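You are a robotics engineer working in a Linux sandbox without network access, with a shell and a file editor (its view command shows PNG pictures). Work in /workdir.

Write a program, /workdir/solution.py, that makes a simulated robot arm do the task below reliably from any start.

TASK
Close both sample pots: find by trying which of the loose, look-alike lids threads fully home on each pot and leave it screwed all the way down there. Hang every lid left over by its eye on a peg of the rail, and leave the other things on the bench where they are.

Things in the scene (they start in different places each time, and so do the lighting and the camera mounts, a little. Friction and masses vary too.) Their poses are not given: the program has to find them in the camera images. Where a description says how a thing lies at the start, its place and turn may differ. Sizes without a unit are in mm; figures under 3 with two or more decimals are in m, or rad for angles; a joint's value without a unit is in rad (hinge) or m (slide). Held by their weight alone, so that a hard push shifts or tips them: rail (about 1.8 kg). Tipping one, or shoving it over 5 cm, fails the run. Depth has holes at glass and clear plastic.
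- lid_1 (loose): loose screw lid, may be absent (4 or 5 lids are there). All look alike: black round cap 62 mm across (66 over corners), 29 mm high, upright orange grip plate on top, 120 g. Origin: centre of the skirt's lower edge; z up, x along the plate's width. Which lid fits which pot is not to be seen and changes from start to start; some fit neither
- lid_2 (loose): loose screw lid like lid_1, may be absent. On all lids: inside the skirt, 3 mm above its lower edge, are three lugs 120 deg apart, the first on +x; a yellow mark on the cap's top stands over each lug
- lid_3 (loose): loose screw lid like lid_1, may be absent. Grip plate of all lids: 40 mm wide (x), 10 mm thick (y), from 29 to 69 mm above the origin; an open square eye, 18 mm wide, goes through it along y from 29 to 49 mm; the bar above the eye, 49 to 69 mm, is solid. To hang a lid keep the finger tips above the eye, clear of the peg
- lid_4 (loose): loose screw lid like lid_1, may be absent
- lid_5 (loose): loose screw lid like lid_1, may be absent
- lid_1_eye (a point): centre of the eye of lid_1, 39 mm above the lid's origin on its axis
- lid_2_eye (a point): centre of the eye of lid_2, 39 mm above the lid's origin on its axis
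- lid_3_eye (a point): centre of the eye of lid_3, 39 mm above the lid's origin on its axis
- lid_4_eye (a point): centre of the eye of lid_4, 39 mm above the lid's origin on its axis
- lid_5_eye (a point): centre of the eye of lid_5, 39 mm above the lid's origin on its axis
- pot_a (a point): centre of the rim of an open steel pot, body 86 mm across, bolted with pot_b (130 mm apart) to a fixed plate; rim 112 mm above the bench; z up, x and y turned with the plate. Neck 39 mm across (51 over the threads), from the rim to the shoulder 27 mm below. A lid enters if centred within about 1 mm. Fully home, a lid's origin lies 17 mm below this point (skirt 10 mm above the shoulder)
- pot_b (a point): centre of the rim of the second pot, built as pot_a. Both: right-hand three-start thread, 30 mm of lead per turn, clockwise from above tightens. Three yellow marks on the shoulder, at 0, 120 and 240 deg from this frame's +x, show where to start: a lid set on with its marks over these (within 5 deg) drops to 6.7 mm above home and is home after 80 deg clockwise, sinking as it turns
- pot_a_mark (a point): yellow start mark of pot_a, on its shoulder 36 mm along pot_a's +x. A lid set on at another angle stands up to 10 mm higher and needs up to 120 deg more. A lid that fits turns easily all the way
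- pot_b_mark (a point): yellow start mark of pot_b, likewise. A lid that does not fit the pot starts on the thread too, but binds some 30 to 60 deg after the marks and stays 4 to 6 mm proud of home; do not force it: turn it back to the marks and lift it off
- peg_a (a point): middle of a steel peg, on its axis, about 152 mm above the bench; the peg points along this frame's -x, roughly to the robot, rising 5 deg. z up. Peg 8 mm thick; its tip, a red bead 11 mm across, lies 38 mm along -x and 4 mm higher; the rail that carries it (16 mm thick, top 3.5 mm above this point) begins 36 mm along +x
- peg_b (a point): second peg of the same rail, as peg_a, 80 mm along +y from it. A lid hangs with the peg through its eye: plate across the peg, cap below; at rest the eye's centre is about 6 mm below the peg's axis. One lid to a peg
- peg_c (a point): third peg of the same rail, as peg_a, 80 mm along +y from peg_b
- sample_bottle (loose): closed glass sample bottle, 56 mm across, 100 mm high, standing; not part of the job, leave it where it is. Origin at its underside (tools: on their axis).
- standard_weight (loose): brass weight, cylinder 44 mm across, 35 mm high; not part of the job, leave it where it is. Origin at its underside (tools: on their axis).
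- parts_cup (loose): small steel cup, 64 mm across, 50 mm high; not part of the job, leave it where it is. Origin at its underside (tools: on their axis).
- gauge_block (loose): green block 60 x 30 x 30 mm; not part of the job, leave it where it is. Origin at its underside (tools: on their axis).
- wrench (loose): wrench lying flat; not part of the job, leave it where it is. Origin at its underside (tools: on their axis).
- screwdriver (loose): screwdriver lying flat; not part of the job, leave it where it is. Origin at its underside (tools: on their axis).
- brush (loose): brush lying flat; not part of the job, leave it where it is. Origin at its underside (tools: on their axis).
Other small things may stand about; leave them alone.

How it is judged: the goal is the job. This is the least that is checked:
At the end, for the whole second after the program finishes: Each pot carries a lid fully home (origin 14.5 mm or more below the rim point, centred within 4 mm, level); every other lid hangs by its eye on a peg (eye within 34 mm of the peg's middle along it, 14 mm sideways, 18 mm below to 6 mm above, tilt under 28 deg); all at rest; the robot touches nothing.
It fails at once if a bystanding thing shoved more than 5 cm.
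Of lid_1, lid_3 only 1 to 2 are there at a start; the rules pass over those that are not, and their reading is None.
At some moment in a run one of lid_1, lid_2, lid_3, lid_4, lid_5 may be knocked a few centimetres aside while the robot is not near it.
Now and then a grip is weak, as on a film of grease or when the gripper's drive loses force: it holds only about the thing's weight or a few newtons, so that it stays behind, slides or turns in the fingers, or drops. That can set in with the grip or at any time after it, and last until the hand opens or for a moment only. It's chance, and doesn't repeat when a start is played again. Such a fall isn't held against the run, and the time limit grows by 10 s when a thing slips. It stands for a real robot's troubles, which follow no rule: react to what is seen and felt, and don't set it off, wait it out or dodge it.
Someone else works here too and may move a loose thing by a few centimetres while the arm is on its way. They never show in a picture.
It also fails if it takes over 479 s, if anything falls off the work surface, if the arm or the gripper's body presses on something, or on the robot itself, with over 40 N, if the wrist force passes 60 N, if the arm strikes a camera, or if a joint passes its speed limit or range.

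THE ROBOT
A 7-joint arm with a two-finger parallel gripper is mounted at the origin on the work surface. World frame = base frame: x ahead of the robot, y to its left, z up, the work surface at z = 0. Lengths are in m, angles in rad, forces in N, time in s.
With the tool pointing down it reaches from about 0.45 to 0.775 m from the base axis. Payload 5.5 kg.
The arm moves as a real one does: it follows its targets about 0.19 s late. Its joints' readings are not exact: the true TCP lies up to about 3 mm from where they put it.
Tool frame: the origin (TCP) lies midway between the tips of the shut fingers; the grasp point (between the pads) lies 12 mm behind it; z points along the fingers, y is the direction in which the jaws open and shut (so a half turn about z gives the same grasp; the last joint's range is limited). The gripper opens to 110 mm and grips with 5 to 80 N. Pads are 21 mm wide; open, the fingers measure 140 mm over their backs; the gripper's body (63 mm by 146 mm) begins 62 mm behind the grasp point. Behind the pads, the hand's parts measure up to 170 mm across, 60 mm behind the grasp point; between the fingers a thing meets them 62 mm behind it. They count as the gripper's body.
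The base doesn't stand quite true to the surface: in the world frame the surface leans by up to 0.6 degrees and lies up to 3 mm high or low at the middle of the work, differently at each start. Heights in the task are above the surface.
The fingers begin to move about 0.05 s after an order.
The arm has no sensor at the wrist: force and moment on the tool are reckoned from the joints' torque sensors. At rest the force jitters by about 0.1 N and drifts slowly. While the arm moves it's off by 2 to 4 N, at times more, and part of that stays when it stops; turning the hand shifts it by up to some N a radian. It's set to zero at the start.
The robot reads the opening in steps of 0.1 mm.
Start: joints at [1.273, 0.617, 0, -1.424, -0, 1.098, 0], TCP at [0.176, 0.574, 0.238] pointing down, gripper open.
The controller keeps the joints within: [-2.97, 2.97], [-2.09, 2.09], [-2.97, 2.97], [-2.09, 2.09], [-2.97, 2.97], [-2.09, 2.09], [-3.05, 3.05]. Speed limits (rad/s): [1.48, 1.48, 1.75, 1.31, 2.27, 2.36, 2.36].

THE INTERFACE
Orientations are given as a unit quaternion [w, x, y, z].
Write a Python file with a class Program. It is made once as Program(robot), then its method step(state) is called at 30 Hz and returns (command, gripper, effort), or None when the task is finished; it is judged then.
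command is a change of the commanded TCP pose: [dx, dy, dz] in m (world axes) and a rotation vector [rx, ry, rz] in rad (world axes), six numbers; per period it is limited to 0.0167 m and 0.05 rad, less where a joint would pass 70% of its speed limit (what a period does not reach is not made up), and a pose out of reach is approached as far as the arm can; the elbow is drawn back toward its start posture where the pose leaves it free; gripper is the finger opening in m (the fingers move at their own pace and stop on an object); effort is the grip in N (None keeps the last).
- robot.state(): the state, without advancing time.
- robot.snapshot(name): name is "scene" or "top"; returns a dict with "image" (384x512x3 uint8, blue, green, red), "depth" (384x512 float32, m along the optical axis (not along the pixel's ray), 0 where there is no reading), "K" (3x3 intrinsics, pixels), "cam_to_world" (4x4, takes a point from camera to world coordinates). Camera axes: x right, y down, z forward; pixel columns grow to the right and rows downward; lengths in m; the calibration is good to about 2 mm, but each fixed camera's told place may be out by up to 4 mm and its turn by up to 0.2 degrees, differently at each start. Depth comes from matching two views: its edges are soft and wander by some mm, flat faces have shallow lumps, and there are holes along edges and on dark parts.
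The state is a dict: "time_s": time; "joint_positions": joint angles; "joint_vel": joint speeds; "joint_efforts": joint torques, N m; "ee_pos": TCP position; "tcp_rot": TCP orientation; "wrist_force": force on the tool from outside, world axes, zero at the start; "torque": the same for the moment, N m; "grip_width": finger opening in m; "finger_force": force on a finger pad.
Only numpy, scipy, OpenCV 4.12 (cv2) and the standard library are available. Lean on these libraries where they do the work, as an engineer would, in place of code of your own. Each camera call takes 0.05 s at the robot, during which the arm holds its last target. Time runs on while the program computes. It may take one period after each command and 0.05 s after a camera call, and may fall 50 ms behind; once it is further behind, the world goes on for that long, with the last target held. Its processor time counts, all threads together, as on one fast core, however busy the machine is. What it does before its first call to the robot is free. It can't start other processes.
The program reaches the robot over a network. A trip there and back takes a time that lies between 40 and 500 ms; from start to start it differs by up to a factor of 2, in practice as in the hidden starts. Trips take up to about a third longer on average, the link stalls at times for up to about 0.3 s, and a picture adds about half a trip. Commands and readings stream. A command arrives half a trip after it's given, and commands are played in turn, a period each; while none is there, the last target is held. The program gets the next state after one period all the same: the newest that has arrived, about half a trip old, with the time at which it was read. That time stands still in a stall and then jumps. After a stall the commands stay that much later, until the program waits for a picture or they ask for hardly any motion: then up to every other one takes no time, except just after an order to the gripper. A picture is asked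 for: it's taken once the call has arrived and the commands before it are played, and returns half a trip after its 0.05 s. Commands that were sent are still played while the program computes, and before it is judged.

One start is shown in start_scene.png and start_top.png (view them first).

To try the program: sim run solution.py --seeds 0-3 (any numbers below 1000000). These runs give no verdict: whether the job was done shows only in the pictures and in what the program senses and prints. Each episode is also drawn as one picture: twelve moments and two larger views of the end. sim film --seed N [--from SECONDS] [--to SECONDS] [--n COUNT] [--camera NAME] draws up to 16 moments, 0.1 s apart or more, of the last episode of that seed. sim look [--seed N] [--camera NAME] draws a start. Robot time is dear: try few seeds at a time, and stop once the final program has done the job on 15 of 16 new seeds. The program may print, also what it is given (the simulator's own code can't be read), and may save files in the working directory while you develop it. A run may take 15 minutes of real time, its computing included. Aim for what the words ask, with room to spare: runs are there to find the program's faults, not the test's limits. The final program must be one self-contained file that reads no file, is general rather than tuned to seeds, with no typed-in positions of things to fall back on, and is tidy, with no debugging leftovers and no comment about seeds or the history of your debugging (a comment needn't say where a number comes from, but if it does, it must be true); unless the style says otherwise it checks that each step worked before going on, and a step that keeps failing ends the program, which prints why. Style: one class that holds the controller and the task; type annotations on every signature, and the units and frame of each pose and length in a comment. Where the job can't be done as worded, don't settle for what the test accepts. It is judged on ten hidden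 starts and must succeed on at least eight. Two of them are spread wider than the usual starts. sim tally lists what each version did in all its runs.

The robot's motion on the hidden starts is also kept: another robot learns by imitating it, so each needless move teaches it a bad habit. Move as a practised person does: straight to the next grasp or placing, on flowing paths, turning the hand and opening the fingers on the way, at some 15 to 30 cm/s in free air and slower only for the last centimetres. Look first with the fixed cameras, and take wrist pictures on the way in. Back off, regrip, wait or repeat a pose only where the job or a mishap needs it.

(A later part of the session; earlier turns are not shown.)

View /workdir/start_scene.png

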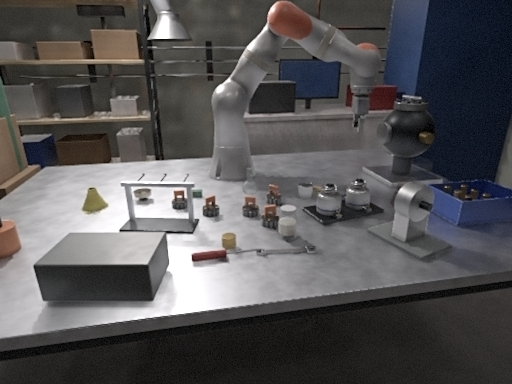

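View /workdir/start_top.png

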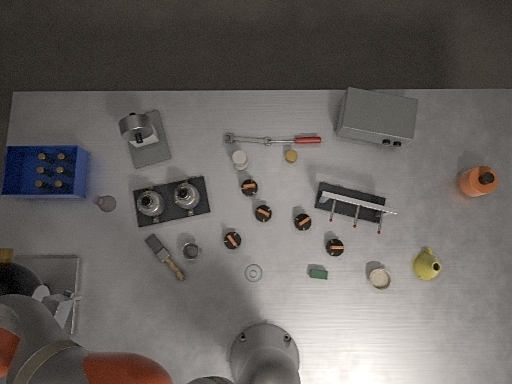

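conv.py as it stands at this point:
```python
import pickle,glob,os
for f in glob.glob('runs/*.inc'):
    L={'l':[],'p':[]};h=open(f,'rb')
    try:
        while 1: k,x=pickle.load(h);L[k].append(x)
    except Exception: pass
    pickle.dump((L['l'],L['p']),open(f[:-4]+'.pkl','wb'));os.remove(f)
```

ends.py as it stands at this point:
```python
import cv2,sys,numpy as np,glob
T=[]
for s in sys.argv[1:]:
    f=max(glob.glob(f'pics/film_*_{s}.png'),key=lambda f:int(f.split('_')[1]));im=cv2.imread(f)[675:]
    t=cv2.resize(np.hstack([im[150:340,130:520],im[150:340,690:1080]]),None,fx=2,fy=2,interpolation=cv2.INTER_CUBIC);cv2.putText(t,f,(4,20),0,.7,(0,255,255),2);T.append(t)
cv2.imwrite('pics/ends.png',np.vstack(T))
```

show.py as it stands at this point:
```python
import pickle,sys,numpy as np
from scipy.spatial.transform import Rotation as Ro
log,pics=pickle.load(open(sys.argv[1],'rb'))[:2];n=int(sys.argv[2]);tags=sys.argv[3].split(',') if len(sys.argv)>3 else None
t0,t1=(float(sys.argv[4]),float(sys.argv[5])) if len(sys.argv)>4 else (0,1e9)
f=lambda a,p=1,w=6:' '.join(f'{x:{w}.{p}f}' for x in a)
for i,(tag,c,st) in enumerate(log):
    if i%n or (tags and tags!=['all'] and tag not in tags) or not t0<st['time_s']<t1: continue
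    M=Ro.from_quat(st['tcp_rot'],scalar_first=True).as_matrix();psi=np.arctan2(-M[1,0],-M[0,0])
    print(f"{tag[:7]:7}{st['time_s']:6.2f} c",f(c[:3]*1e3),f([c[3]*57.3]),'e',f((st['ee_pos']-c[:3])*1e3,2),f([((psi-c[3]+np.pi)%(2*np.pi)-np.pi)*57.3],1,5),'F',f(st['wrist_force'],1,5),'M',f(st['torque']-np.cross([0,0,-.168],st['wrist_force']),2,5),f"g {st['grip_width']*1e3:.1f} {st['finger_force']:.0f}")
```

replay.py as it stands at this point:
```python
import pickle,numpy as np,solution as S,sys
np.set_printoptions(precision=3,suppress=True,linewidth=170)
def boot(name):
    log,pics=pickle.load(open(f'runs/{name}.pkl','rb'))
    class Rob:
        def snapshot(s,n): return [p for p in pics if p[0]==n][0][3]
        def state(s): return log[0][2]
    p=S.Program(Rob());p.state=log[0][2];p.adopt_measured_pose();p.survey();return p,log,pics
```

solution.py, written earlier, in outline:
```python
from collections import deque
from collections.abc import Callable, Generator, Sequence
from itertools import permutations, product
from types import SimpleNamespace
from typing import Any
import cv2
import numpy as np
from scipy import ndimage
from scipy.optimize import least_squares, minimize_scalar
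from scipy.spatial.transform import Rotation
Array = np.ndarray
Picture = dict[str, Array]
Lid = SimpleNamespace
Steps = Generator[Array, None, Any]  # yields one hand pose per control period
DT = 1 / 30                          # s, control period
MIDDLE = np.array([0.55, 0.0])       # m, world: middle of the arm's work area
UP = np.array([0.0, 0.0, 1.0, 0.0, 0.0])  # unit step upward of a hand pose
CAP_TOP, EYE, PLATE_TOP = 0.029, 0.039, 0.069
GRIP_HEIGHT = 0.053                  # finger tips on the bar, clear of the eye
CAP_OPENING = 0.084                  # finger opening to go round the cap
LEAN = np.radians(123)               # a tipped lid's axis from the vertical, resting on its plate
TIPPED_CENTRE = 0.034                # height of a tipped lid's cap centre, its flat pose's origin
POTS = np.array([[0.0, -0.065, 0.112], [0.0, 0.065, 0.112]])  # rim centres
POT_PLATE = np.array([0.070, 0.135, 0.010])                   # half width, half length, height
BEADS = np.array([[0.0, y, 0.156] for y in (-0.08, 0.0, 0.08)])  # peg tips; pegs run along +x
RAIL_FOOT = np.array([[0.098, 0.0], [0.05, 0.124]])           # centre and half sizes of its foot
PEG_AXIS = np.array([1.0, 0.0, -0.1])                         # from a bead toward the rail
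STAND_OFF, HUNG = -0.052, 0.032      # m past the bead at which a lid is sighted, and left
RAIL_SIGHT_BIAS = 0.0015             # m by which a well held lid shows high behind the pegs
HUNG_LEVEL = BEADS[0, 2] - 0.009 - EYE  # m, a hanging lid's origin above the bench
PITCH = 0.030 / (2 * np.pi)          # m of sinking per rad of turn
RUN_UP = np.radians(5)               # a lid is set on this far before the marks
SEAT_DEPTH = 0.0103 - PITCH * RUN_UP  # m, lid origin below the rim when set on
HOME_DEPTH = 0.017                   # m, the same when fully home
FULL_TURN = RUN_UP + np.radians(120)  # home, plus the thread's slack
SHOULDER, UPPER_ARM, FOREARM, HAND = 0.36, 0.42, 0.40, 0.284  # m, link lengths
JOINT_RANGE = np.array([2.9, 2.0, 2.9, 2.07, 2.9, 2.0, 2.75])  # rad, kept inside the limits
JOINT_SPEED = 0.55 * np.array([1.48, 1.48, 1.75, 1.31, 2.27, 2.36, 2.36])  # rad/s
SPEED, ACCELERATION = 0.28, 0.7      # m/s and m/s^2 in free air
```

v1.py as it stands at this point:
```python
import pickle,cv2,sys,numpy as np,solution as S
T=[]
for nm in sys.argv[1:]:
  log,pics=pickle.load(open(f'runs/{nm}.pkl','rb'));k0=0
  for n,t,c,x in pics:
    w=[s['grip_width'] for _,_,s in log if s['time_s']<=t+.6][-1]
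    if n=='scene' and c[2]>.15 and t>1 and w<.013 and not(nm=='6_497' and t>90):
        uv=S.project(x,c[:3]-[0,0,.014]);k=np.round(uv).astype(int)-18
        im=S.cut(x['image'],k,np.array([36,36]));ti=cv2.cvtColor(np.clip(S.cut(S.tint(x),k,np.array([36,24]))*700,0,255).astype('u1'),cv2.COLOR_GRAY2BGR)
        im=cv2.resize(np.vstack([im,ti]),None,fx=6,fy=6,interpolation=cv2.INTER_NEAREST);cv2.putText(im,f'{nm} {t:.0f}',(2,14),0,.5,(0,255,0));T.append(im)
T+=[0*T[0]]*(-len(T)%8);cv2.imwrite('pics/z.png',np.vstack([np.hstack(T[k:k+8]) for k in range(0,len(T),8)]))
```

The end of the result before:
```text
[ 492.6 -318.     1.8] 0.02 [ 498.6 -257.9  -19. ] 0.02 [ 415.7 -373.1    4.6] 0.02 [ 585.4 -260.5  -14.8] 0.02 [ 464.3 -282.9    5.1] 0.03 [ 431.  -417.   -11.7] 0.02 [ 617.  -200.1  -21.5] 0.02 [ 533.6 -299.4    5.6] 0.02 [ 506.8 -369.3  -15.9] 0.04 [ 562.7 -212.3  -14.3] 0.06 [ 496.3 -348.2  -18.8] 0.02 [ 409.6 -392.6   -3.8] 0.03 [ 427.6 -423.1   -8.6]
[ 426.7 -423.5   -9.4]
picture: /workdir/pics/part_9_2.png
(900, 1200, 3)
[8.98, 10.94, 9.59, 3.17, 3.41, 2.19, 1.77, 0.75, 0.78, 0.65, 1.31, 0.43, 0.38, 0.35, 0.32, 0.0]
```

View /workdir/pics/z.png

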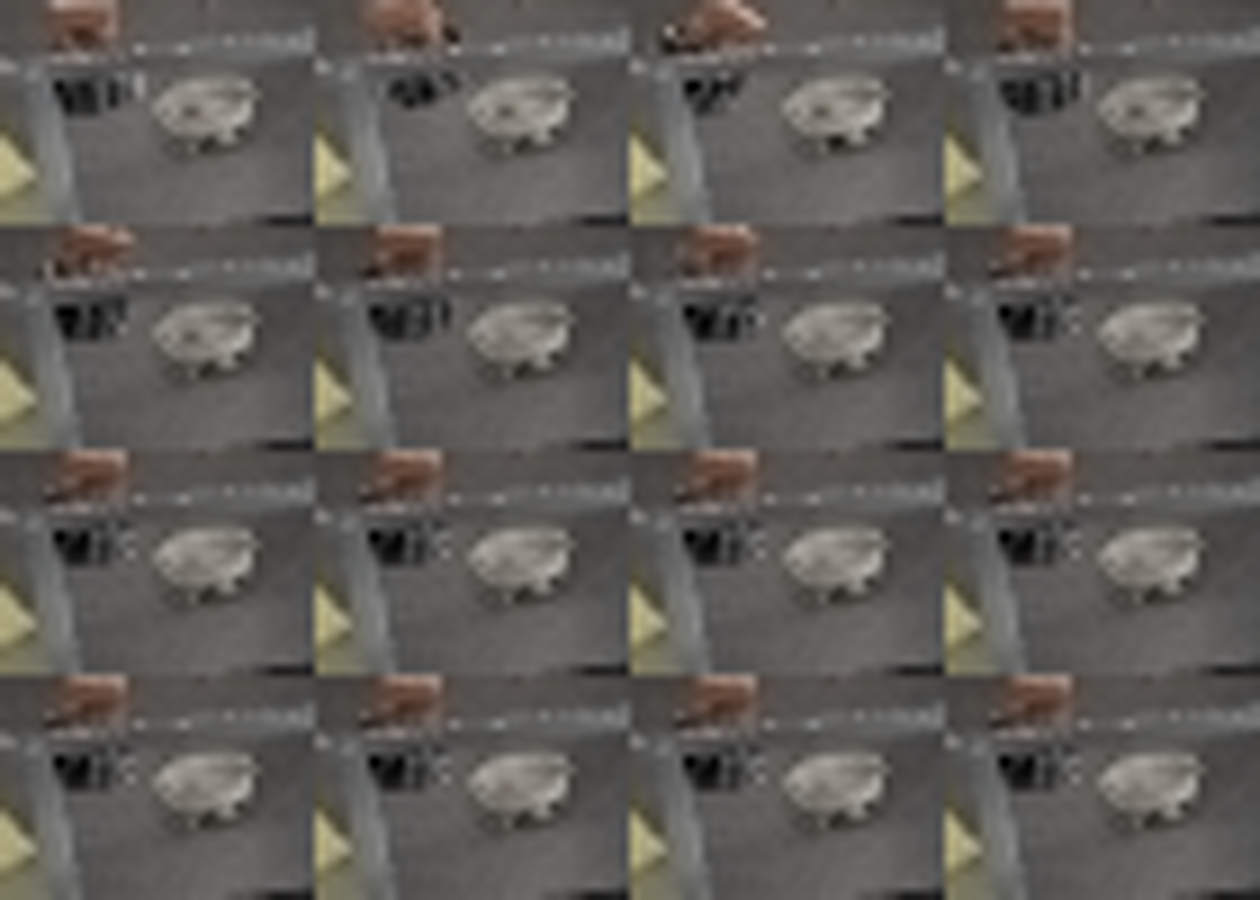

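```bash
cd /workdir && time sim run dev.py --seeds 10,12,13,14 2>&1 | grep -v -e "lag rise" -e "laden"; python3 conv.py; python3 ends.py 10 12 13 14
```

View /workdir/pics/ends.png

```text
seed 10: ran (175.55 s, 1.55 s of it while the program computed)
  peaks (forces smoothed over 0.04 s; joint_speed as a share of its limit): {'wrist_N': 33.34, 'joint_speed': 0.55}; upsets: ['lid_3 knocked at 45.5 s']
  printed:
    log r62531
       1.1 s  5 lids found
       5.6 s     unmoved True 0.98 n 37
       9.4 s     sight [-0.1  1.3] grip_error 0.0
      15.3 s     seated in 5.4 moved [ -1.5  -0.7 -11.4] errors [-0.9 -0.6 -0.   0.6  0.1] grip_error -0.5
      18.1 s     turned 66 sunk 6.8 dxy [-0.2 -0.3] F [-2.5  0.3  4.9] width 10.6
      18.1 s  the grip slipped, taking the lid again
      21.4 s  the lid does not fit pot 0
      23.6 s     sight [-0.2  1. ] grip_error -0.5
      29.2 s     seated in 5.1 moved [ -0.   -0.  -10.6] errors [-1.4 -0.5  0.   0.6  0.5] grip_error -0.3
      30.8 s     turned 31 sunk 1.5 dxy [0.4 0.2] F [-2.4  0.3 18.9] width 9.7
      32.1 s  the lid does not fit pot 1
      37.2 s     sight [ 1.3 -1.8] grip_error -0.3
      41.3 s  the lid hangs on peg 0
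      46.4 s     unmoved True 0.99 n 97
      51.4 s     sight [-0.7  2.8] grip_error 0.0
      57.4 s     seated in 5.7 moved [  1.   -1.7 -12.2] errors [-0.1 -0.9 -0.1  0.6  0.5] grip_error -1.4
      59.0 s     turned 31 sunk 1.4 dxy [-0.2  0.2] F [-3.9  0.4 21.5] width 9.9
      60.3 s  the lid does not fit pot 0
      66.9 s     seated in 5.0 moved [ -1.9  -0.9 -10.1] errors [-0.1 -0.6 -1.   1.4  1. ] grip_error -1.6
      68.5 s     turned 33 sunk 1.8 dxy [-1.2  0.6] F [-0.6  1.  21.7] width 9.9
      69.9 s  the lid does not fit pot 1
      74.3 s     sight [ 1.5 -0.6] grip_error -1.6
      78.4 s  the lid hangs on peg 1
      82.0 s     unmoved True 0.97 n 129
      87.0 s     sight [0.4 1.2] grip_error 0.0
      93.1 s     seated in 5.6 moved [  0.1  -0.8 -11.9] errors [ 0.4 -0.5 -1.2  2.4  0.6] grip_error -1.0
      94.7 s     turned 31 sunk 1.3 dxy [-0.2  0.2] F [-3.6 -1.8 22.4] width 9.9
      96.0 s  the lid does not fit pot 0
     103.1 s     seated in 5.6 moved [  0.2   0.2 -10.3] errors [ 0.4 -0.6 -1.1  2.3  0.5] grip_error -1.5
     104.8 s     turned 32 sunk 1.5 dxy [-0.1  0.1] F [-3.1 -1.6 19.9] width 9.9
     106.1 s  the lid does not fit pot 1
     110.2 s     sight [ 1.2 -1.4] grip_error -1.5
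     114.3 s  the lid hangs on peg 2
     118.1 s     unmoved True 0.98 n 83
     122.5 s     sight [-0.8  1.4] grip_error 0.0
     128.5 s     seated in 5.5 moved [ -0.2  -0.5 -11.8] errors [ 0.3 -0.7 -1.2  2.2  0. ] grip_error -0.9
     130.0 s     turned 29 sunk 1.2 dxy [-0.1 -0.1] F [-4.9  0.4 21. ] width 9.9
     131.2 s  the lid does not fit pot 0
     138.6 s     seated in 5.8 moved [ -0.9   0.8 -10.3] errors [ 0.3 -0.7 -0.9  2.5 -0.1] grip_error -1.3
     143.4 s     turned 124 sunk 7.0 dxy [1.8 0.8] F [-8.8  3.7  9.8] width 10.0
     143.4 s  pot 1 is closed
     147.7 s     unmoved True 0.96 n 11
     152.2 s     sight [-0.5  0.8] grip_error 0.0
     158.0 s     seated in 5.4 moved [  1.5   1.  -11.2] errors [ 1.1 -0.4 -0.9  2.7 -0.5] grip_error -0.3
     162.8 s     turned 124 sunk 7.4 dxy [-3.5 -3.5] F [ 7.   7.  -2.3] width 10.3
     162.8 s  pot 0 is closed
     166.2 s  the rail has shifted
     166.2 s  straightening a lid that hangs askew
     174.0 s  done: both pots are closed and the other lids hang on the rail
seed 12: ran (90.77 s, 1.73 s of it while the program computed)
  peaks (forces smoothed over 0.04 s; joint_speed as a share of its limit): {'wrist_N': 34.33, 'joint_speed': 0.48}; upsets: ['lid_3 knocked at 16.7 s']
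  printed:
    log r51015
       0.7 s  4 lids found
       5.5 s     unmoved True 1.00 n 123
       9.1 s     sight [1.7 1.8] grip_error 0.0
      14.9 s  mishap: the lid slid in the fingers
      17.9 s  a lid is 9 mm from where it was
      25.8 s     sight [5.2 3.7] grip_error 0.0
      29.7 s     seated in 3.4 moved [-0.5 -0.3 -8.6] errors [ 1.  -4.3 -0.7 -0.2 -1.3] grip_error 2.3
      33.0 s     turned 88 sunk 7.0 dxy [ 3.6 -2. ] F [ 6.3 -8.5  8.2] width 10.6
      35.3 s  the lid does not fit pot 0
      41.4 s     seated in 4.6 moved [  2.4   0.1 -10.1] errors [ 1.9 -5.1 -0.1 -1.6 -1.5] grip_error 2.0
      45.8 s     turned 119 sunk 7.6 dxy [ 0.3 -4.5] F [ -4.9  16.2 -10.2] width 10.6
      45.8 s  pot 1 is closed
      49.2 s     unmoved True 1.00 n 165
      52.9 s     sight [-1.6  1.3] grip_error 0.0
      57.1 s     seated in 3.8 moved [  0.3   1.2 -10.4] errors [ 1.2 -5.  -3.  -2.7 -0.7] grip_error 0.5
      61.5 s     turned 124 sunk 7.4 dxy [-3.5  0.1] F [10.2  9.2 -3.1] width 10.6
      61.5 s  pot 0 is closed
      65.0 s     unmoved True 0.99 n 63
      70.9 s     sight [3.8 4.7] grip_error 0.0
      74.2 s  the lid hangs on peg 0
      78.4 s     unmoved True 0.93 n 138
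      83.9 s     sight [0.  3.7] grip_error 0.0
      87.1 s  the lid hangs on peg 1
      89.3 s  done: both pots are closed and the other lids hang on the rail
seed 13: ran (70.59 s, 0.88 s of it while the program computed)
  peaks (forces smoothed over 0.04 s; joint_speed as a share of its limit): {'wrist_N': 19.93, 'joint_speed': 0.55}; upsets: ['lid_2 was moved 32 mm at 4.6 s', 'lid_2 knocked at 53.4 s']
  printed:
    log r52548
       1.1 s  4 lids found
       5.0 s     unmoved True 1.00 n 105
       9.1 s     sight [-0.1 -0.8] grip_error 0.0
      17.4 s     seated in 7.9 moved [ -5.5  -0.8 -11.2] errors [-3.4 -2.3 -0.8  0.3 -2.8] grip_error -0.3
      22.2 s     turned 124 sunk 7.7 dxy [ 2.  -5.6] F [-0.8 13.   0.9] width 10.3
      22.2 s  pot 0 is closed
      23.4 s  a lid is 32 mm from where it was
      27.9 s     unmoved True 0.98 n 113
      32.5 s     sight [-4.1  0.2] grip_error 0.0
      38.2 s     seated in 5.2 moved [ -0.1  -0.3 -10.9] errors [-4.5 -3.1  0.4 -1.3 -0.4] grip_error -0.0
      43.2 s     turned 119 sunk 7.4 dxy [-2.5 -4.2] F [ 2.9 18.9 -1.5] width 10.7
      43.2 s  pot 1 is closed
      47.3 s     unmoved True 1.00 n 117
      51.4 s     sight [0.9 0.2] grip_error 0.0
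      55.4 s  the lid hangs on peg 0
      58.6 s     unmoved True 1.00 n 87
      62.2 s     sight [-0.7  1.2] grip_error 0.0
      66.6 s  the lid hangs on peg 1
      69.1 s  done: both pots are closed and the other lids hang on the rail
seed 14: ran (183.4 s, 1.71 s of it while the program computed)
  peaks (forces smoothed over 0.04 s; joint_speed as a share of its limit): {'wrist_N': 24.91, 'joint_speed': 0.55}; upsets: ['lid_4 knocked at 52.5 s']
  printed:
    log r52086
       0.9 s  5 lids found
       5.3 s     unmoved True 1.00 n 100
       9.1 s     sight [3.2 4.2] grip_error 0.0
      14.3 s     seated in 4.7 moved [ -0.1  -0.  -11.2] errors [ 0.6 -2.1 -1.2  0.1  0.4] grip_error -0.3
      15.8 s     turned 31 sunk 1.3 dxy [0.2 0.4] F [ 0.  -2.3 18.7] width 9.7
      17.1 s  the lid does not fit pot 0
      22.8 s     seated in 4.3 moved [ 0.1 -0.7 -9.8] errors [ 1.1 -2.1 -1.8  0.1  1. ] grip_error -0.2
      24.3 s     turned 29 sunk 1.3 dxy [0.  0.7] F [-4.8  1.6 21.6] width 9.7
      25.6 s  the lid does not fit pot 1
      30.1 s     sight [4.9 1.9] grip_error -0.2
      33.9 s  the lid hangs on peg 0
      37.5 s     unmoved True 1.00 n 176
      42.1 s     sight [-4.2 -0.5] grip_error 0.0
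      53.7 s  mishap: the lid does not go onto the pot
      59.0 s  a lid is 42 mm from where it was
      63.6 s     unmoved True 1.00 n 104
      67.4 s     sight [-1.3  3.9] grip_error 0.0
      72.5 s     seated in 4.7 moved [ -1.1  -0.  -11.2] errors [ 2.8 -1.7 -1.4  0.9 -0.3] grip_error -0.3
      74.0 s     turned 32 sunk 1.5 dxy [0.4 0.2] F [-1.  -1.  20.4] width 9.7
      75.3 s  the lid does not fit pot 0
      81.2 s     seated in 4.3 moved [-0.  -0.2 -9.9] errors [ 2.7 -1.6 -1.5  1.  -0.3] grip_error -0.3
      82.6 s     turned 29 sunk 1.2 dxy [0.3 0.4] F [-5.1 -2.2 21.6] width 9.7
      83.9 s  the lid does not fit pot 1
      88.4 s     sight [3.  0.9] grip_error -0.3
      92.1 s  the lid hangs on peg 1
      95.5 s     unmoved True 0.99 n 129
     100.1 s     sight [-0.3  4.3] grip_error 0.0
     105.2 s     seated in 4.7 moved [ -0.6   0.8 -11.2] errors [ 2.4 -1.1 -1.7  0.9  0.2] grip_error -0.3
     106.8 s     turned 34 sunk 1.7 dxy [0.6 0.7] F [-1.4 -0.1 20.5] width 9.7
     108.2 s  the lid does not fit pot 0
     114.1 s     seated in 4.4 moved [  0.2  -0.  -10. ] errors [ 2.5 -1.  -1.7  0.9  0.2] grip_error -0.4
     115.6 s     turned 30 sunk 1.3 dxy [0.2 0.3] F [-2.  -2.2 20. ] width 9.7
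     116.8 s  the lid does not fit pot 1
     120.8 s     sight [ 1.6 -1. ] grip_error -0.4
     124.6 s  the lid hangs on peg 2
     128.4 s     unmoved True 1.00 n 110
     133.2 s     sight [1.3 4.2] grip_error 0.0
     140.1 s  mishap: the lid slid in the fingers
     143.6 s  a lid is 6 mm from where it was
     150.6 s     sight [-0.1  3.8] grip_error 0.0
     155.6 s     seated in 4.6 moved [  0.1  -0.2 -10.6] errors [ 2.6 -1.2 -1.5  1.2  0.1] grip_error 0.3
     160.1 s     turned 124 sunk 7.1 dxy [ 0.3 -0.6] F [2.  2.  3.1] width 10.0
     160.1 s  pot 0 is closed
     163.5 s     unmoved True 1.00 n 149
     168.7 s     sight [0.4 3.9] grip_error 0.0
     174.5 s     seated in 5.3 moved [  0.3   0.4 -10.6] errors [ 2.6 -1.3 -1.5  1.1 -0.1] grip_error 0.3
     179.5 s     turned 124 sunk 7.6 dxy [ 1.1 -1.9] F [-4.5  7.4  1.7] width 10.2
     179.5 s  pot 1 is closed
     181.9 s  done: both pots are closed and the other lids hang on the rail
seed 10 drawn, picture: /workdir/pics/film_43_10.png
seed 12 drawn, picture: /workdir/pics/film_43_12.png
seed 13 drawn, picture: /workdir/pics/film_43_13.png
seed 14 drawn, picture: /workdir/pics/film_43_14.png
4 run

real	6m5.873s
user	0m0.036s
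sys	0m0.012s
```

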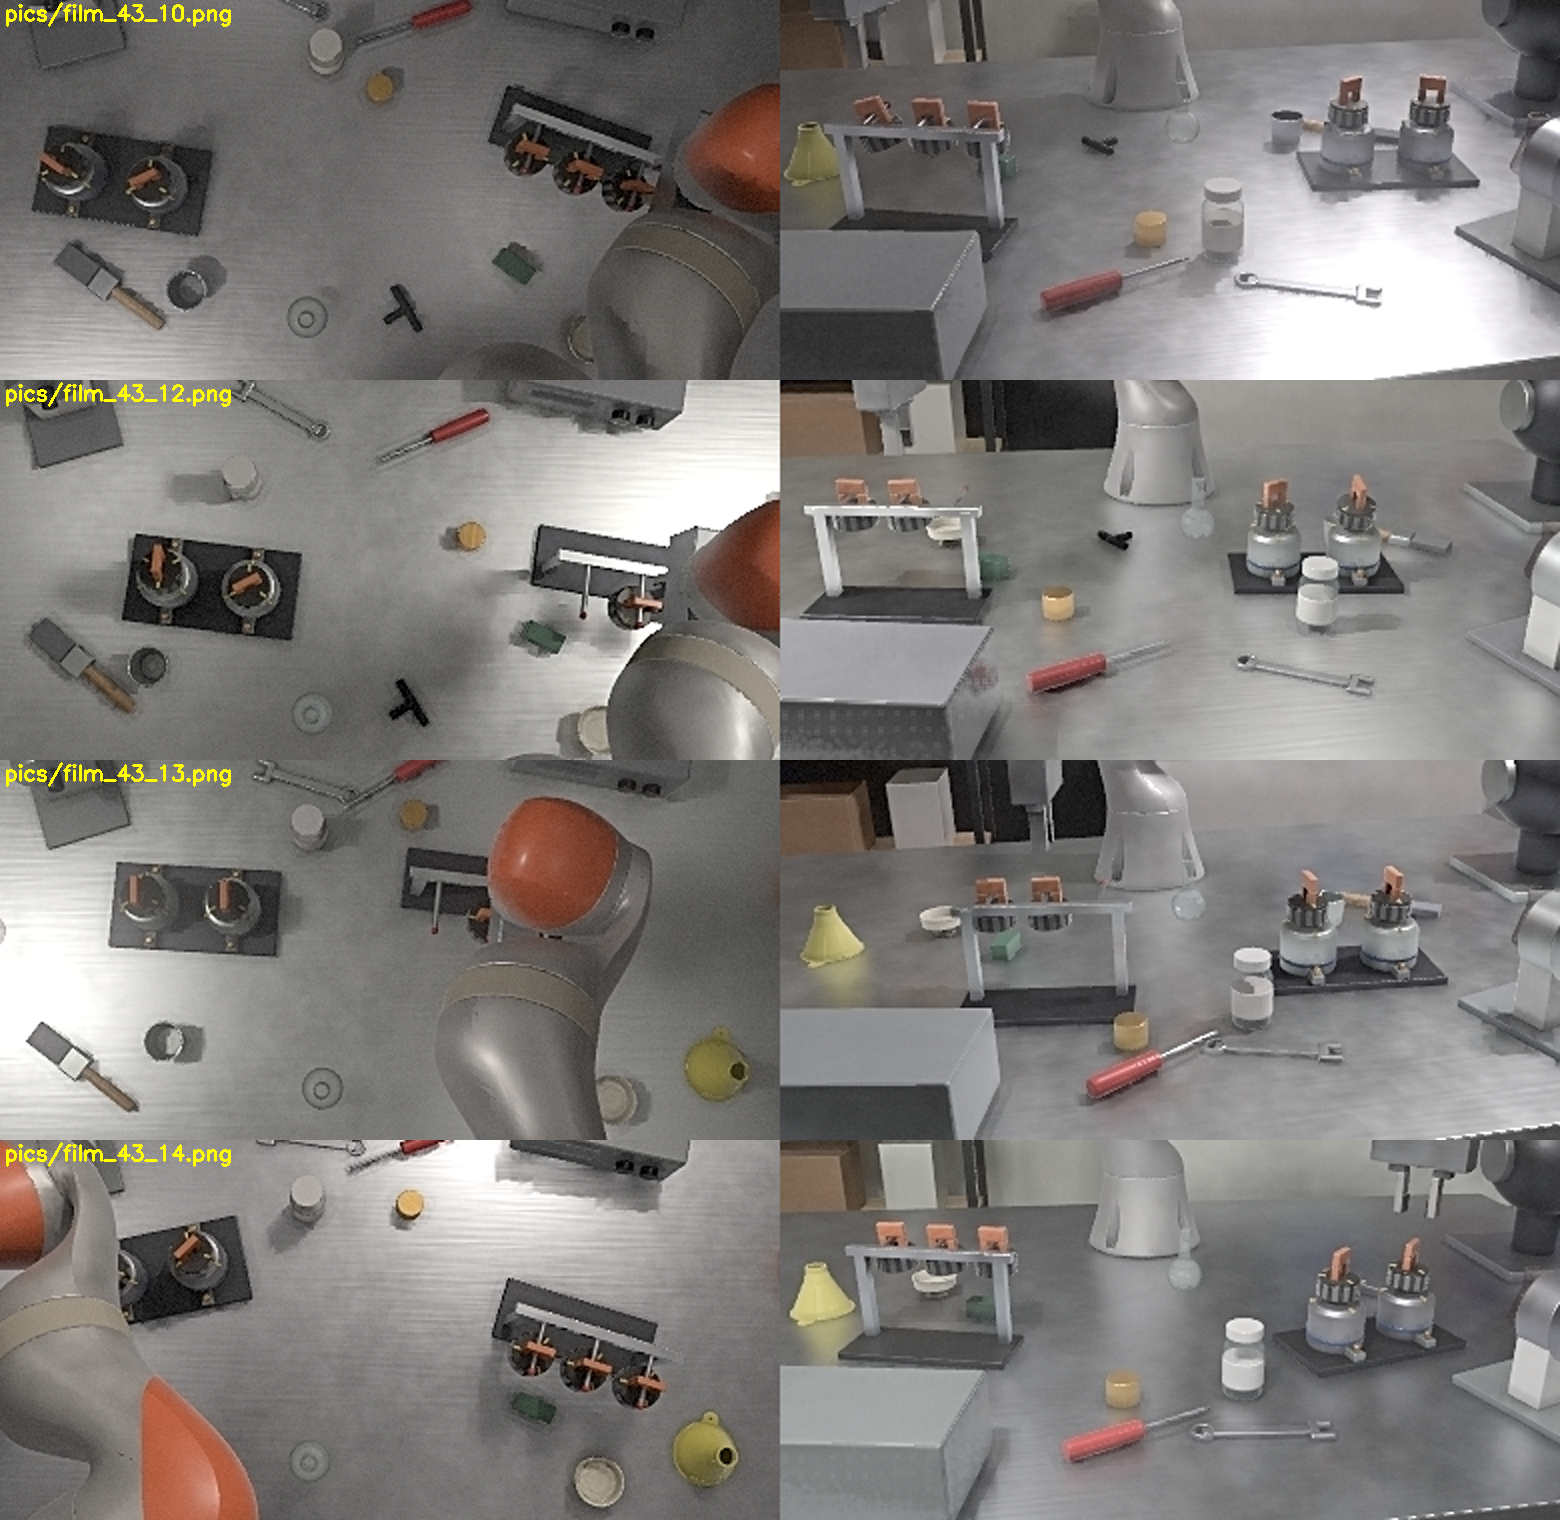

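```bash
cd /workdir && python3 show.py runs/r51015.pkl 6 all 21 33.2 | cut -c1-135; echo; python3 show.py runs/r52086.pkl 9 all 42 54 | cut -c1-135; python3 - <<'E'
from replay import *
from solution import *
log,pics=pickle.load(open('runs/r51015.pkl','rb'));T=[]
for n,t,c,x in pics:
    if 8<t<26:
        k=np.round(project(x,np.array([.485,.136,.14]))).astype(int)-25;T.append(cut(x['image'],k,np.array([50,50])));print(n,t)
cv2.imwrite('pics/z.png',cv2.resize(np.hstack(T),None,fx=6,fy=6,interpolation=2))
E
```

View /workdir/pics/z.png

```text
take_fr 21.06 c  485.0  102.3  245.5   33.3 e  20.25 -123.01  29.99  -6.8 F  -1.2   0.2   0.1 M -0.01 -0.63 -0.34 g 50.1 0
take_fr 21.26 c  483.6  134.1  204.5   36.6 e  13.90 -100.78  64.51  -7.4 F  -1.9   0.6   1.0 M -0.22 -0.76 -0.35 g 50.1 0
take_fr 21.46 c  483.7  137.7  173.0   37.9 e   5.26 -53.34  79.44  -5.7 F  -2.3   0.9   1.8 M -0.25 -0.82 -0.34 g 50.1 0
take_fr 21.66 c  483.7  137.7  157.5   37.9 e   1.54 -15.29  61.28  -2.4 F  -2.2   1.7   2.1 M -0.52 -0.91 -0.36 g 50.1 0
take_fr 21.86 c  483.7  137.7  149.9   37.9 e   0.41  -2.41  34.32  -0.5 F  -1.9   1.6   0.3 M -0.71 -0.84 -0.28 g 50.1 0
take_fr 22.05 c  483.7  137.7  149.9   37.9 e   0.12  -0.32  14.62  -0.1 F  -1.3   1.8   0.4 M -0.84 -0.57 -0.13 g 50.1 0
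take_fr 22.26 c  483.7  137.7  149.9   37.9 e  -0.03  -0.04   3.09  -0.0 F  -1.5   2.0   0.4 M -0.96 -0.66 -0.15 g 50.1 0
take_fr 22.46 c  483.7  137.7  149.9   38.1 e  -0.02  -0.02   0.44  -0.2 F  -1.4   2.0   0.7 M -0.94 -0.62 -0.15 g 50.1 0
take_fr 22.66 c  483.7  137.7  149.9   43.3 e   0.30  -0.19   0.19  -5.5 F   2.0  -2.9   4.4 M -1.13 -0.71 -0.03 g 11.3 20
take_fr 22.86 c  483.7  137.7  150.7   54.5 e   0.35  -0.24  -0.62 -16.5 F   1.5  -2.3   4.4 M -1.21 -0.78 -0.06 g 11.3 20
take_fr 23.06 c  483.7  137.7  151.8   66.0 e   0.24  -0.21  -1.87 -24.4 F   0.2  -2.5   3.0 M -0.91 -1.03 -0.22 g 10.9 20
take_fr 23.24 c  483.7  137.7  153.0   77.4 e   0.09  -0.10  -2.68 -27.5 F  -2.2  -0.2  -0.1 M -0.26 -0.78 -0.27 g 9.9 20
take_fr 23.46 c  483.7  137.7  154.2   88.9 e  -0.04  -0.04  -2.80 -27.0 F  -1.8  -0.3  -0.8 M -0.01 -0.80 -0.30 g 9.9 20
take_fr 23.65 c  483.7  137.7  155.3  100.3 e  -0.06  -0.02  -2.87 -27.5 F  -1.3   0.9  -2.2 M -0.34 -0.46 -0.01 g 9.9 20
take_fr 23.86 c  483.7  137.7  156.5  111.7 e  -0.07  -0.02  -2.83 -27.0 F  -0.1   0.7  -3.5 M -0.12  0.29  0.11 g 9.9 20
take_fr 24.06 c  483.7  137.7  157.2  118.2 e  -0.07  -0.01  -2.32 -22.0 F  -0.4   0.6  -3.6 M -0.15  0.21  0.09 g 9.9 20
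take_fr 24.26 c  483.7  137.7  157.2  118.6 e  -0.06  -0.02  -1.19 -11.0 F  -1.1   0.6  -2.5 M -0.25 -0.27  0.11 g 9.9 20
bring_t 24.46 c  483.7  137.7  165.4  118.6 e  -0.03  -0.03  -8.54  -2.9 F  -0.5  -0.8  -2.2 M  0.29 -0.10 -0.12 g 9.9 20
bring_t 24.66 c  483.7  137.7  178.8  118.6 e  -0.09  -0.04 -21.54  -0.4 F  -0.2  -0.2  -2.3 M  0.06 -0.03 -0.04 g 9.9 20
bring_t 24.86 c  483.5  137.8  197.0  118.6 e   0.14  -0.15 -34.42  -0.1 F  -0.1  -0.3  -1.8 M  0.10 -0.05 -0.04 g 9.9 20
bring_t 25.06 c  483.3  137.8  183.6  118.6 e   0.26  -0.25  -9.46  -0.0 F  -0.1  -0.3  -3.5 M  0.10  0.16 -0.06 g 9.9 20
bring_t 25.26 c  483.3  137.8  183.1  118.6 e   0.40  -0.13   7.40  -0.0 F  -1.4  -0.6  -0.6 M  0.19 -0.31 -0.09 g 9.9 20
bring_t 25.95 c  483.4  137.4  179.6  118.6 e  -0.09   0.44   3.47   0.0 F  -1.7   0.3  -1.2 M -0.11 -0.75  0.10 g 9.9 20
bring_t 26.14 c  483.6  135.7  166.5  118.6 e  -0.27   2.08  16.59   0.0 F  -1.7   0.3  -1.2 M -0.13 -0.73  0.10 g 9.9 20
seat    26.35 c  483.6  135.4  164.1  118.6 e  -0.17   2.03  16.04  -0.0 F  -1.7   0.1  -0.2 M  0.00 -0.79  0.05 g 9.9 20
seat    26.55 c  483.6  135.4  164.1  118.6 e  -0.12   0.71   5.62   0.0 F  -1.1  -0.4  -1.3 M  0.15 -0.60 -0.03 g 9.9 40
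seat    26.73 c  483.6  135.4  164.1  118.6 e  -0.10   0.12   0.99   0.0 F  -1.5  -0.0  -0.5 M  0.03 -0.82  0.04 g 9.9 40
seat    26.95 c  483.6  135.4  163.8  118.6 e  -0.05   0.00   0.41   0.0 F  -1.7   0.1  -0.4 M -0.03 -0.88  0.06 g 9.9 40
seat    27.14 c  483.6  135.4  162.8  118.6 e  -0.04  -0.00   1.31   0.0 F  -1.7   0.2  -0.5 M -0.08 -0.88  0.09 g 9.9 40
seat    27.35 c  483.5  135.4  162.1  118.6 e   0.08   0.08   1.80   0.0 F  -1.5   0.3  -0.6 M -0.10 -0.78  0.10 g 9.9 40
seat    27.55 c  483.4  135.3  161.3  118.6 e   0.13   0.10   1.78   0.0 F  -1.5   0.3  -0.6 M -0.12 -0.80  0.12 g 9.9 40
seat    27.75 c  483.5  135.4  160.5  118.6 e  -0.04  -0.03   1.80   0.0 F  -1.7   0.2  -0.6 M -0.06 -0.83  0.09 g 9.9 40
seat    27.95 c  483.4  135.3  159.8  118.6 e   0.03   0.05   1.75   0.0 F  -1.7   0.3  -0.6 M -0.10 -0.85  0.11 g 9.9 40
seat    28.15 c  483.4  135.3  158.9  118.6 e   0.07   0.06   1.80  -0.0 F  -1.6   0.2  -0.4 M -0.05 -0.85  0.08 g 9.9 40
seat    28.35 c  483.4  135.3  158.3  118.6 e  -0.02  -0.03   1.80   0.0 F  -1.6   0.1  -0.3 M -0.01 -0.85  0.07 g 9.9 40
seat    28.55 c  483.4  135.3  157.5  118.6 e  -0.04  -0.02   1.80   0.0 F  -1.5   0.3  -0.2 M -0.08 -0.83  0.10 g 9.9 40
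seat    28.75 c  483.2  135.3  156.8  118.6 e   0.16  -0.00   1.80   0.0 F  -1.3   0.1  -0.2 M -0.01 -0.77  0.06 g 9.9 40
seat    28.95 c  483.1  135.2  156.1  118.6 e   0.23   0.07   1.80   0.0 F  -1.1   0.2  -0.1 M -0.08 -0.73  0.09 g 9.9 40
seat    29.15 c  482.9  135.1  155.3  118.6 e   0.34   0.17   1.78   0.0 F  -1.0   0.3   0.0 M -0.11 -0.69  0.10 g 9.9 40
seat    29.35 c  482.9  135.1  154.6  118.6 e   0.22   0.16   1.80  -0.0 F  -1.2   0.4  -0.0 M -0.12 -0.76  0.12 g 9.9 40
seat    29.54 c  483.0  135.2  153.9  118.6 e   0.00   0.00   1.80   0.0 F  -1.4   0.5   3.1 M -0.12 -0.84  0.15 g 9.9 40
screw   29.73 c  483.1  135.2  154.7  115.4 e   0.07  -0.01   0.45   3.2 F  -0.8   0.7   7.8 M  0.01 -0.95  0.12 g 9.9 40
screw   29.95 c  483.2  135.3  154.3  109.1 e   0.25  -0.03   0.41   9.5 F  -0.8  -0.1  16.7 M  0.15 -1.00  0.11 g 9.9 40
screw   30.15 c  483.3  135.3  153.6  102.8 e   0.04   0.09   1.32  14.4 F  -1.1   2.2   8.5 M  0.20 -0.85  0.14 g 9.9 40
screw   30.35 c  483.5  135.3  153.2   96.5 e  -0.08   0.10   1.44  15.5 F  -1.9   1.8   7.9 M  0.13 -0.89  0.10 g 9.9 40
screw   30.55 c  483.6  135.4  152.6   90.2 e  -0.12   0.18   1.46  15.9 F  -2.0   2.8   8.3 M  0.33 -1.07  0.04 g 9.9 40
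screw   30.75 c  483.9  135.4  152.0   83.9 e  -0.24   0.01   1.54  15.9 F  -1.8   1.7   5.3 M -0.07 -1.31  0.05 g 9.9 40
screw   30.95 c  484.3  135.3  151.6   77.6 e  -0.48   0.17   1.50  15.9 F  -2.3   2.3   7.0 M -0.39 -1.36  0.13 g 9.9 40
screw   31.15 c  484.6  135.1  151.1   71.3 e  -0.57   0.45   1.49  15.9 F  -2.3   2.5   8.0 M -0.24 -1.21  0.04 g 9.9 40
screw   31.35 c  484.7  135.0  150.5   65.0 e  -0.40   0.42   1.53  15.9 F  -1.0   0.8   5.7 M -0.13 -1.06 -0.12 g 9.9 40
screw   31.55 c  485.0  134.9  149.9   58.7 e  -0.36   0.39   1.58  15.9 F  -2.2   1.1   3.6 M -0.13 -1.43 -0.26 g 9.9 40
screw   31.75 c  485.4  134.7  149.4   52.4 e  -0.51   0.44   1.57  15.9 F  -1.4   0.8   4.6 M -0.06 -1.17 -0.27 g 9.9 40
screw   31.95 c  485.6  134.6  148.8   46.1 e  -0.47   0.45   1.54  15.9 F  -1.1  -0.0   5.8 M -0.16 -1.22 -0.31 g 9.9 40
screw   32.15 c  485.9  134.3  148.2   39.8 e  -0.53   0.57   1.56  15.9 F  -0.6   0.9   4.4 M -0.57 -0.93 -0.15 g 9.9 40
screw   32.34 c  486.0  133.9  148.0   33.5 e  -0.46   0.83   1.20  16.2 F  -1.3   0.4   3.3 M -0.32 -0.89 -0.26 g 9.9 40
screw   32.55 c  486.0  133.6  148.0   27.2 e  -0.19   0.86   0.59  15.9 F  -0.6   0.0   3.4 M -0.45 -0.51 -0.09 g 9.9 40
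screw   32.75 c  485.8  132.9  148.0   20.9 e   0.50   0.72   0.26  15.9 F   2.0  -7.0   6.0 M -0.97 -0.69  0.45 g 9.9 40
screw   32.94 c  485.8  132.1  148.0   14.6 e   0.85   1.22   0.26  17.1 F   3.2  -7.7   5.9 M -1.09 -0.97  0.67 g 10.4 42
unscrew 33.15 c  485.7  132.0  148.1   16.4 e   1.41   0.88   0.41  10.4 F   7.3 -10.7  17.2 M -0.80 -0.96  0.60 g 10.9 41

bring_t 42.32 c  599.4  222.6  178.7  138.4 e  -0.34  -0.42   6.00   0.0 F   0.3  -0.6  -1.4 M  0.14  0.05 -0.04 g 9.9 20
seat    42.62 c  600.0  223.5  165.8  138.4 e  -0.92  -1.33  18.89   0.0 F   0.2  -0.6  -1.2 M  0.14  0.04 -0.05 g 9.9 20
seat    42.92 c  600.0  223.5  165.8  138.4 e  -0.43  -0.61   8.83   0.0 F   0.0  -0.2  -1.6 M  0.07 -0.00 -0.01 g 9.9 20
seat    43.22 c  600.0  223.5  165.8  138.4 e  -0.12  -0.07   0.53   0.0 F  -0.0  -0.5  -1.4 M  0.12 -0.03 -0.01 g 9.7 40
seat    43.52 c  600.0  223.5  164.6  138.4 e  -0.06  -0.01   1.13   0.0 F   0.1  -0.5  -1.1 M  0.15 -0.01 -0.02 g 9.7 40
seat    43.81 c  600.0  223.5  163.8  138.4 e  -0.06  -0.01   1.80   0.0 F   0.1  -0.6  -1.1 M  0.17  0.00 -0.03 g 9.7 40
seat    44.12 c  600.0  223.5  162.6  138.4 e  -0.06  -0.01   1.73   0.0 F   0.0  -0.4  -1.0 M  0.15 -0.03 -0.02 g 9.7 40
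seat    44.42 c  600.0  223.5  161.8  138.4 e  -0.05  -0.02   1.80   0.0 F   0.2  -0.1  -1.3 M  0.05  0.03 -0.03 g 9.7 40
seat    44.71 c  600.0  223.4  160.7  138.4 e   0.00   0.01   1.80   0.0 F   0.1  -0.2  -1.4 M  0.06  0.02 -0.02 g 9.7 40
seat    45.01 c  599.9  223.2  159.9  138.4 e   0.04   0.23   1.80   0.0 F   0.2   0.3  -1.3 M -0.03  0.03 -0.02 g 9.7 40
seat    45.33 c  599.9  222.9  158.7  138.4 e   0.02   0.47   1.80   0.0 F   0.1   0.7  -1.2 M -0.10  0.01  0.02 g 9.7 40
seat    45.62 c  599.8  222.8  157.9  138.4 e   0.06   0.31   1.80   0.0 F   0.3   0.4  -1.0 M -0.03  0.03 -0.01 g 9.7 40
seat    45.90 c  599.9  222.8  158.6  138.4 e   0.03   0.22   0.43   0.0 F  -1.2   0.5   9.4 M -0.04  0.05 -0.03 g 9.7 40
seat    46.20 c  599.8  221.4  158.6  138.4 e   0.33   1.57   0.09   0.0 F  -2.4   0.5  21.5 M -0.09  0.19 -0.10 g 9.7 40
seat    46.52 c  599.8  221.1  158.6  138.4 e   0.29   1.57   0.37   0.0 F  -0.7   1.6   9.8 M -0.09  0.10 -0.05 g 9.7 40
seat    46.82 c  599.5  220.2  158.5  138.4 e   0.52   1.51   0.44   0.0 F   1.0   2.0   7.7 M -0.03  0.05 -0.07 g 9.7 40
seat    47.12 c  599.4  219.7  158.5  138.4 e   0.67   1.45   0.46   0.0 F   1.0   2.5   7.3 M  0.06  0.07 -0.06 g 9.7 40
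seat    47.42 c  598.6  219.5  158.4  138.4 e   1.25   0.99   0.47   0.0 F   2.2   3.1   6.8 M  0.17  0.11 -0.11 g 9.7 40
seat    47.72 c  598.2  219.5  158.4  138.4 e   1.49   0.58   0.47   0.0 F   3.2   4.3   6.7 M  0.28  0.11 -0.13 g 9.7 40
seat    48.02 c  597.6  219.5  158.4  138.4 e   1.53   0.48   0.47   0.0 F   5.3   4.1   7.0 M  0.29 -0.02 -0.15 g 9.7 40
seat    48.33 c  597.2  219.5  158.5  138.4 e   1.54   0.45   0.46   0.0 F   6.2   3.9   7.3 M  0.31 -0.08 -0.15 g 9.7 40
seat    48.61 c  596.8  219.6  158.5  138.4 e   1.58   0.28   0.48   0.0 F   7.0   4.5   6.3 M  0.34 -0.04 -0.18 g 9.7 40
seat    48.92 c  596.4  219.7  158.6  138.4 e   1.58   0.28   0.48   0.0 F   7.8   4.1   6.4 M  0.30 -0.11 -0.17 g 9.7 40
seat    49.23 c  596.0  219.7  158.6  138.4 e   1.56   0.35   0.49   0.0 F   8.7   4.0   6.0 M  0.28 -0.12 -0.17 g 9.7 40
seat    49.52 c  595.7  219.6  158.6  138.4 e   1.51   0.53   0.52  -0.0 F   9.7   4.0   4.9 M  0.26 -0.20 -0.20 g 9.7 40
seat    49.81 c  595.4  219.6  158.7  138.4 e   1.52   0.51   0.53   0.0 F  10.5   3.8   4.4 M  0.26 -0.24 -0.20 g 9.7 41
seat    50.12 c  595.1  219.6  158.7  138.4 e   1.52   0.48   0.54  -0.0 F  11.2   3.9   4.2 M  0.28 -0.27 -0.22 g 9.7 41
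seat    50.40 c  594.9  219.5  158.7  138.4 e   1.50   0.55   0.55  -0.0 F  11.8   4.0   4.0 M  0.26 -0.31 -0.22 g 9.7 41
seat    50.73 c  594.7  219.4  158.7  138.4 e   1.51   0.54   0.56  -0.0 F  12.2   3.8   3.4 M  0.29 -0.38 -0.22 g 9.7 41
seat    51.02 c  594.6  219.3  158.7  138.4 e   1.49   0.58   0.57  -0.0 F  12.6   4.0   3.0 M  0.29 -0.41 -0.22 g 9.7 41
seat    51.32 c  594.4  219.1  158.8  138.4 e   1.43   0.71   0.57  -0.0 F  13.0   4.1   2.9 M  0.25 -0.42 -0.24 g 9.7 41
seat    51.62 c  595.5  219.5  158.8  138.4 e   0.22   0.06   0.56  -0.0 F  12.6   3.5   3.4 M  0.23 -0.33 -0.23 g 9.7 41
seat    51.92 c  594.4  219.1  158.8  138.4 e   1.26   0.51   0.50  -0.0 F  11.3   2.7   7.2 M  0.21 -0.32 -0.23 g 9.7 41
seat    52.23 c  594.8  219.1  158.8  138.4 e   1.43   0.72   0.50  -0.0 F   9.9   3.2   5.1 M  0.22 -0.29 -0.17 g 9.7 41
seat    52.52 c  594.0  219.3  158.8  138.4 e   1.58   0.24   0.57  -0.0 F  12.3   3.5   3.0 M  0.32 -0.40 -0.21 g 9.7 41
seat    52.83 c  594.1  219.4  158.8  138.4 e   1.59   0.13   0.56  -0.0 F  12.1   3.4   3.3 M  0.32 -0.40 -0.21 g 9.7 41
seat    53.11 c  593.8  219.6  162.0  138.4 e   1.55   0.02  -2.61  -0.0 F  13.1   3.0   3.1 M  0.28 -0.50 -0.20 g 9.7 41
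seat    53.41 c  593.8  219.6  177.0  138.4 e   1.49   0.25 -17.56  -0.0 F  13.3   1.9   3.8 M  0.22 -0.58 -0.21 g 9.7 41
set_dow 53.72 c  592.8  219.3  188.1  138.4 e   1.42   0.54 -23.65   0.0 F   6.5   0.3  -5.8 M -0.26 -0.14 -0.05 g 9.7 40
scene 8.625
top 17.5083
scene 17.925
top 18.6667
scene 25.3917
```

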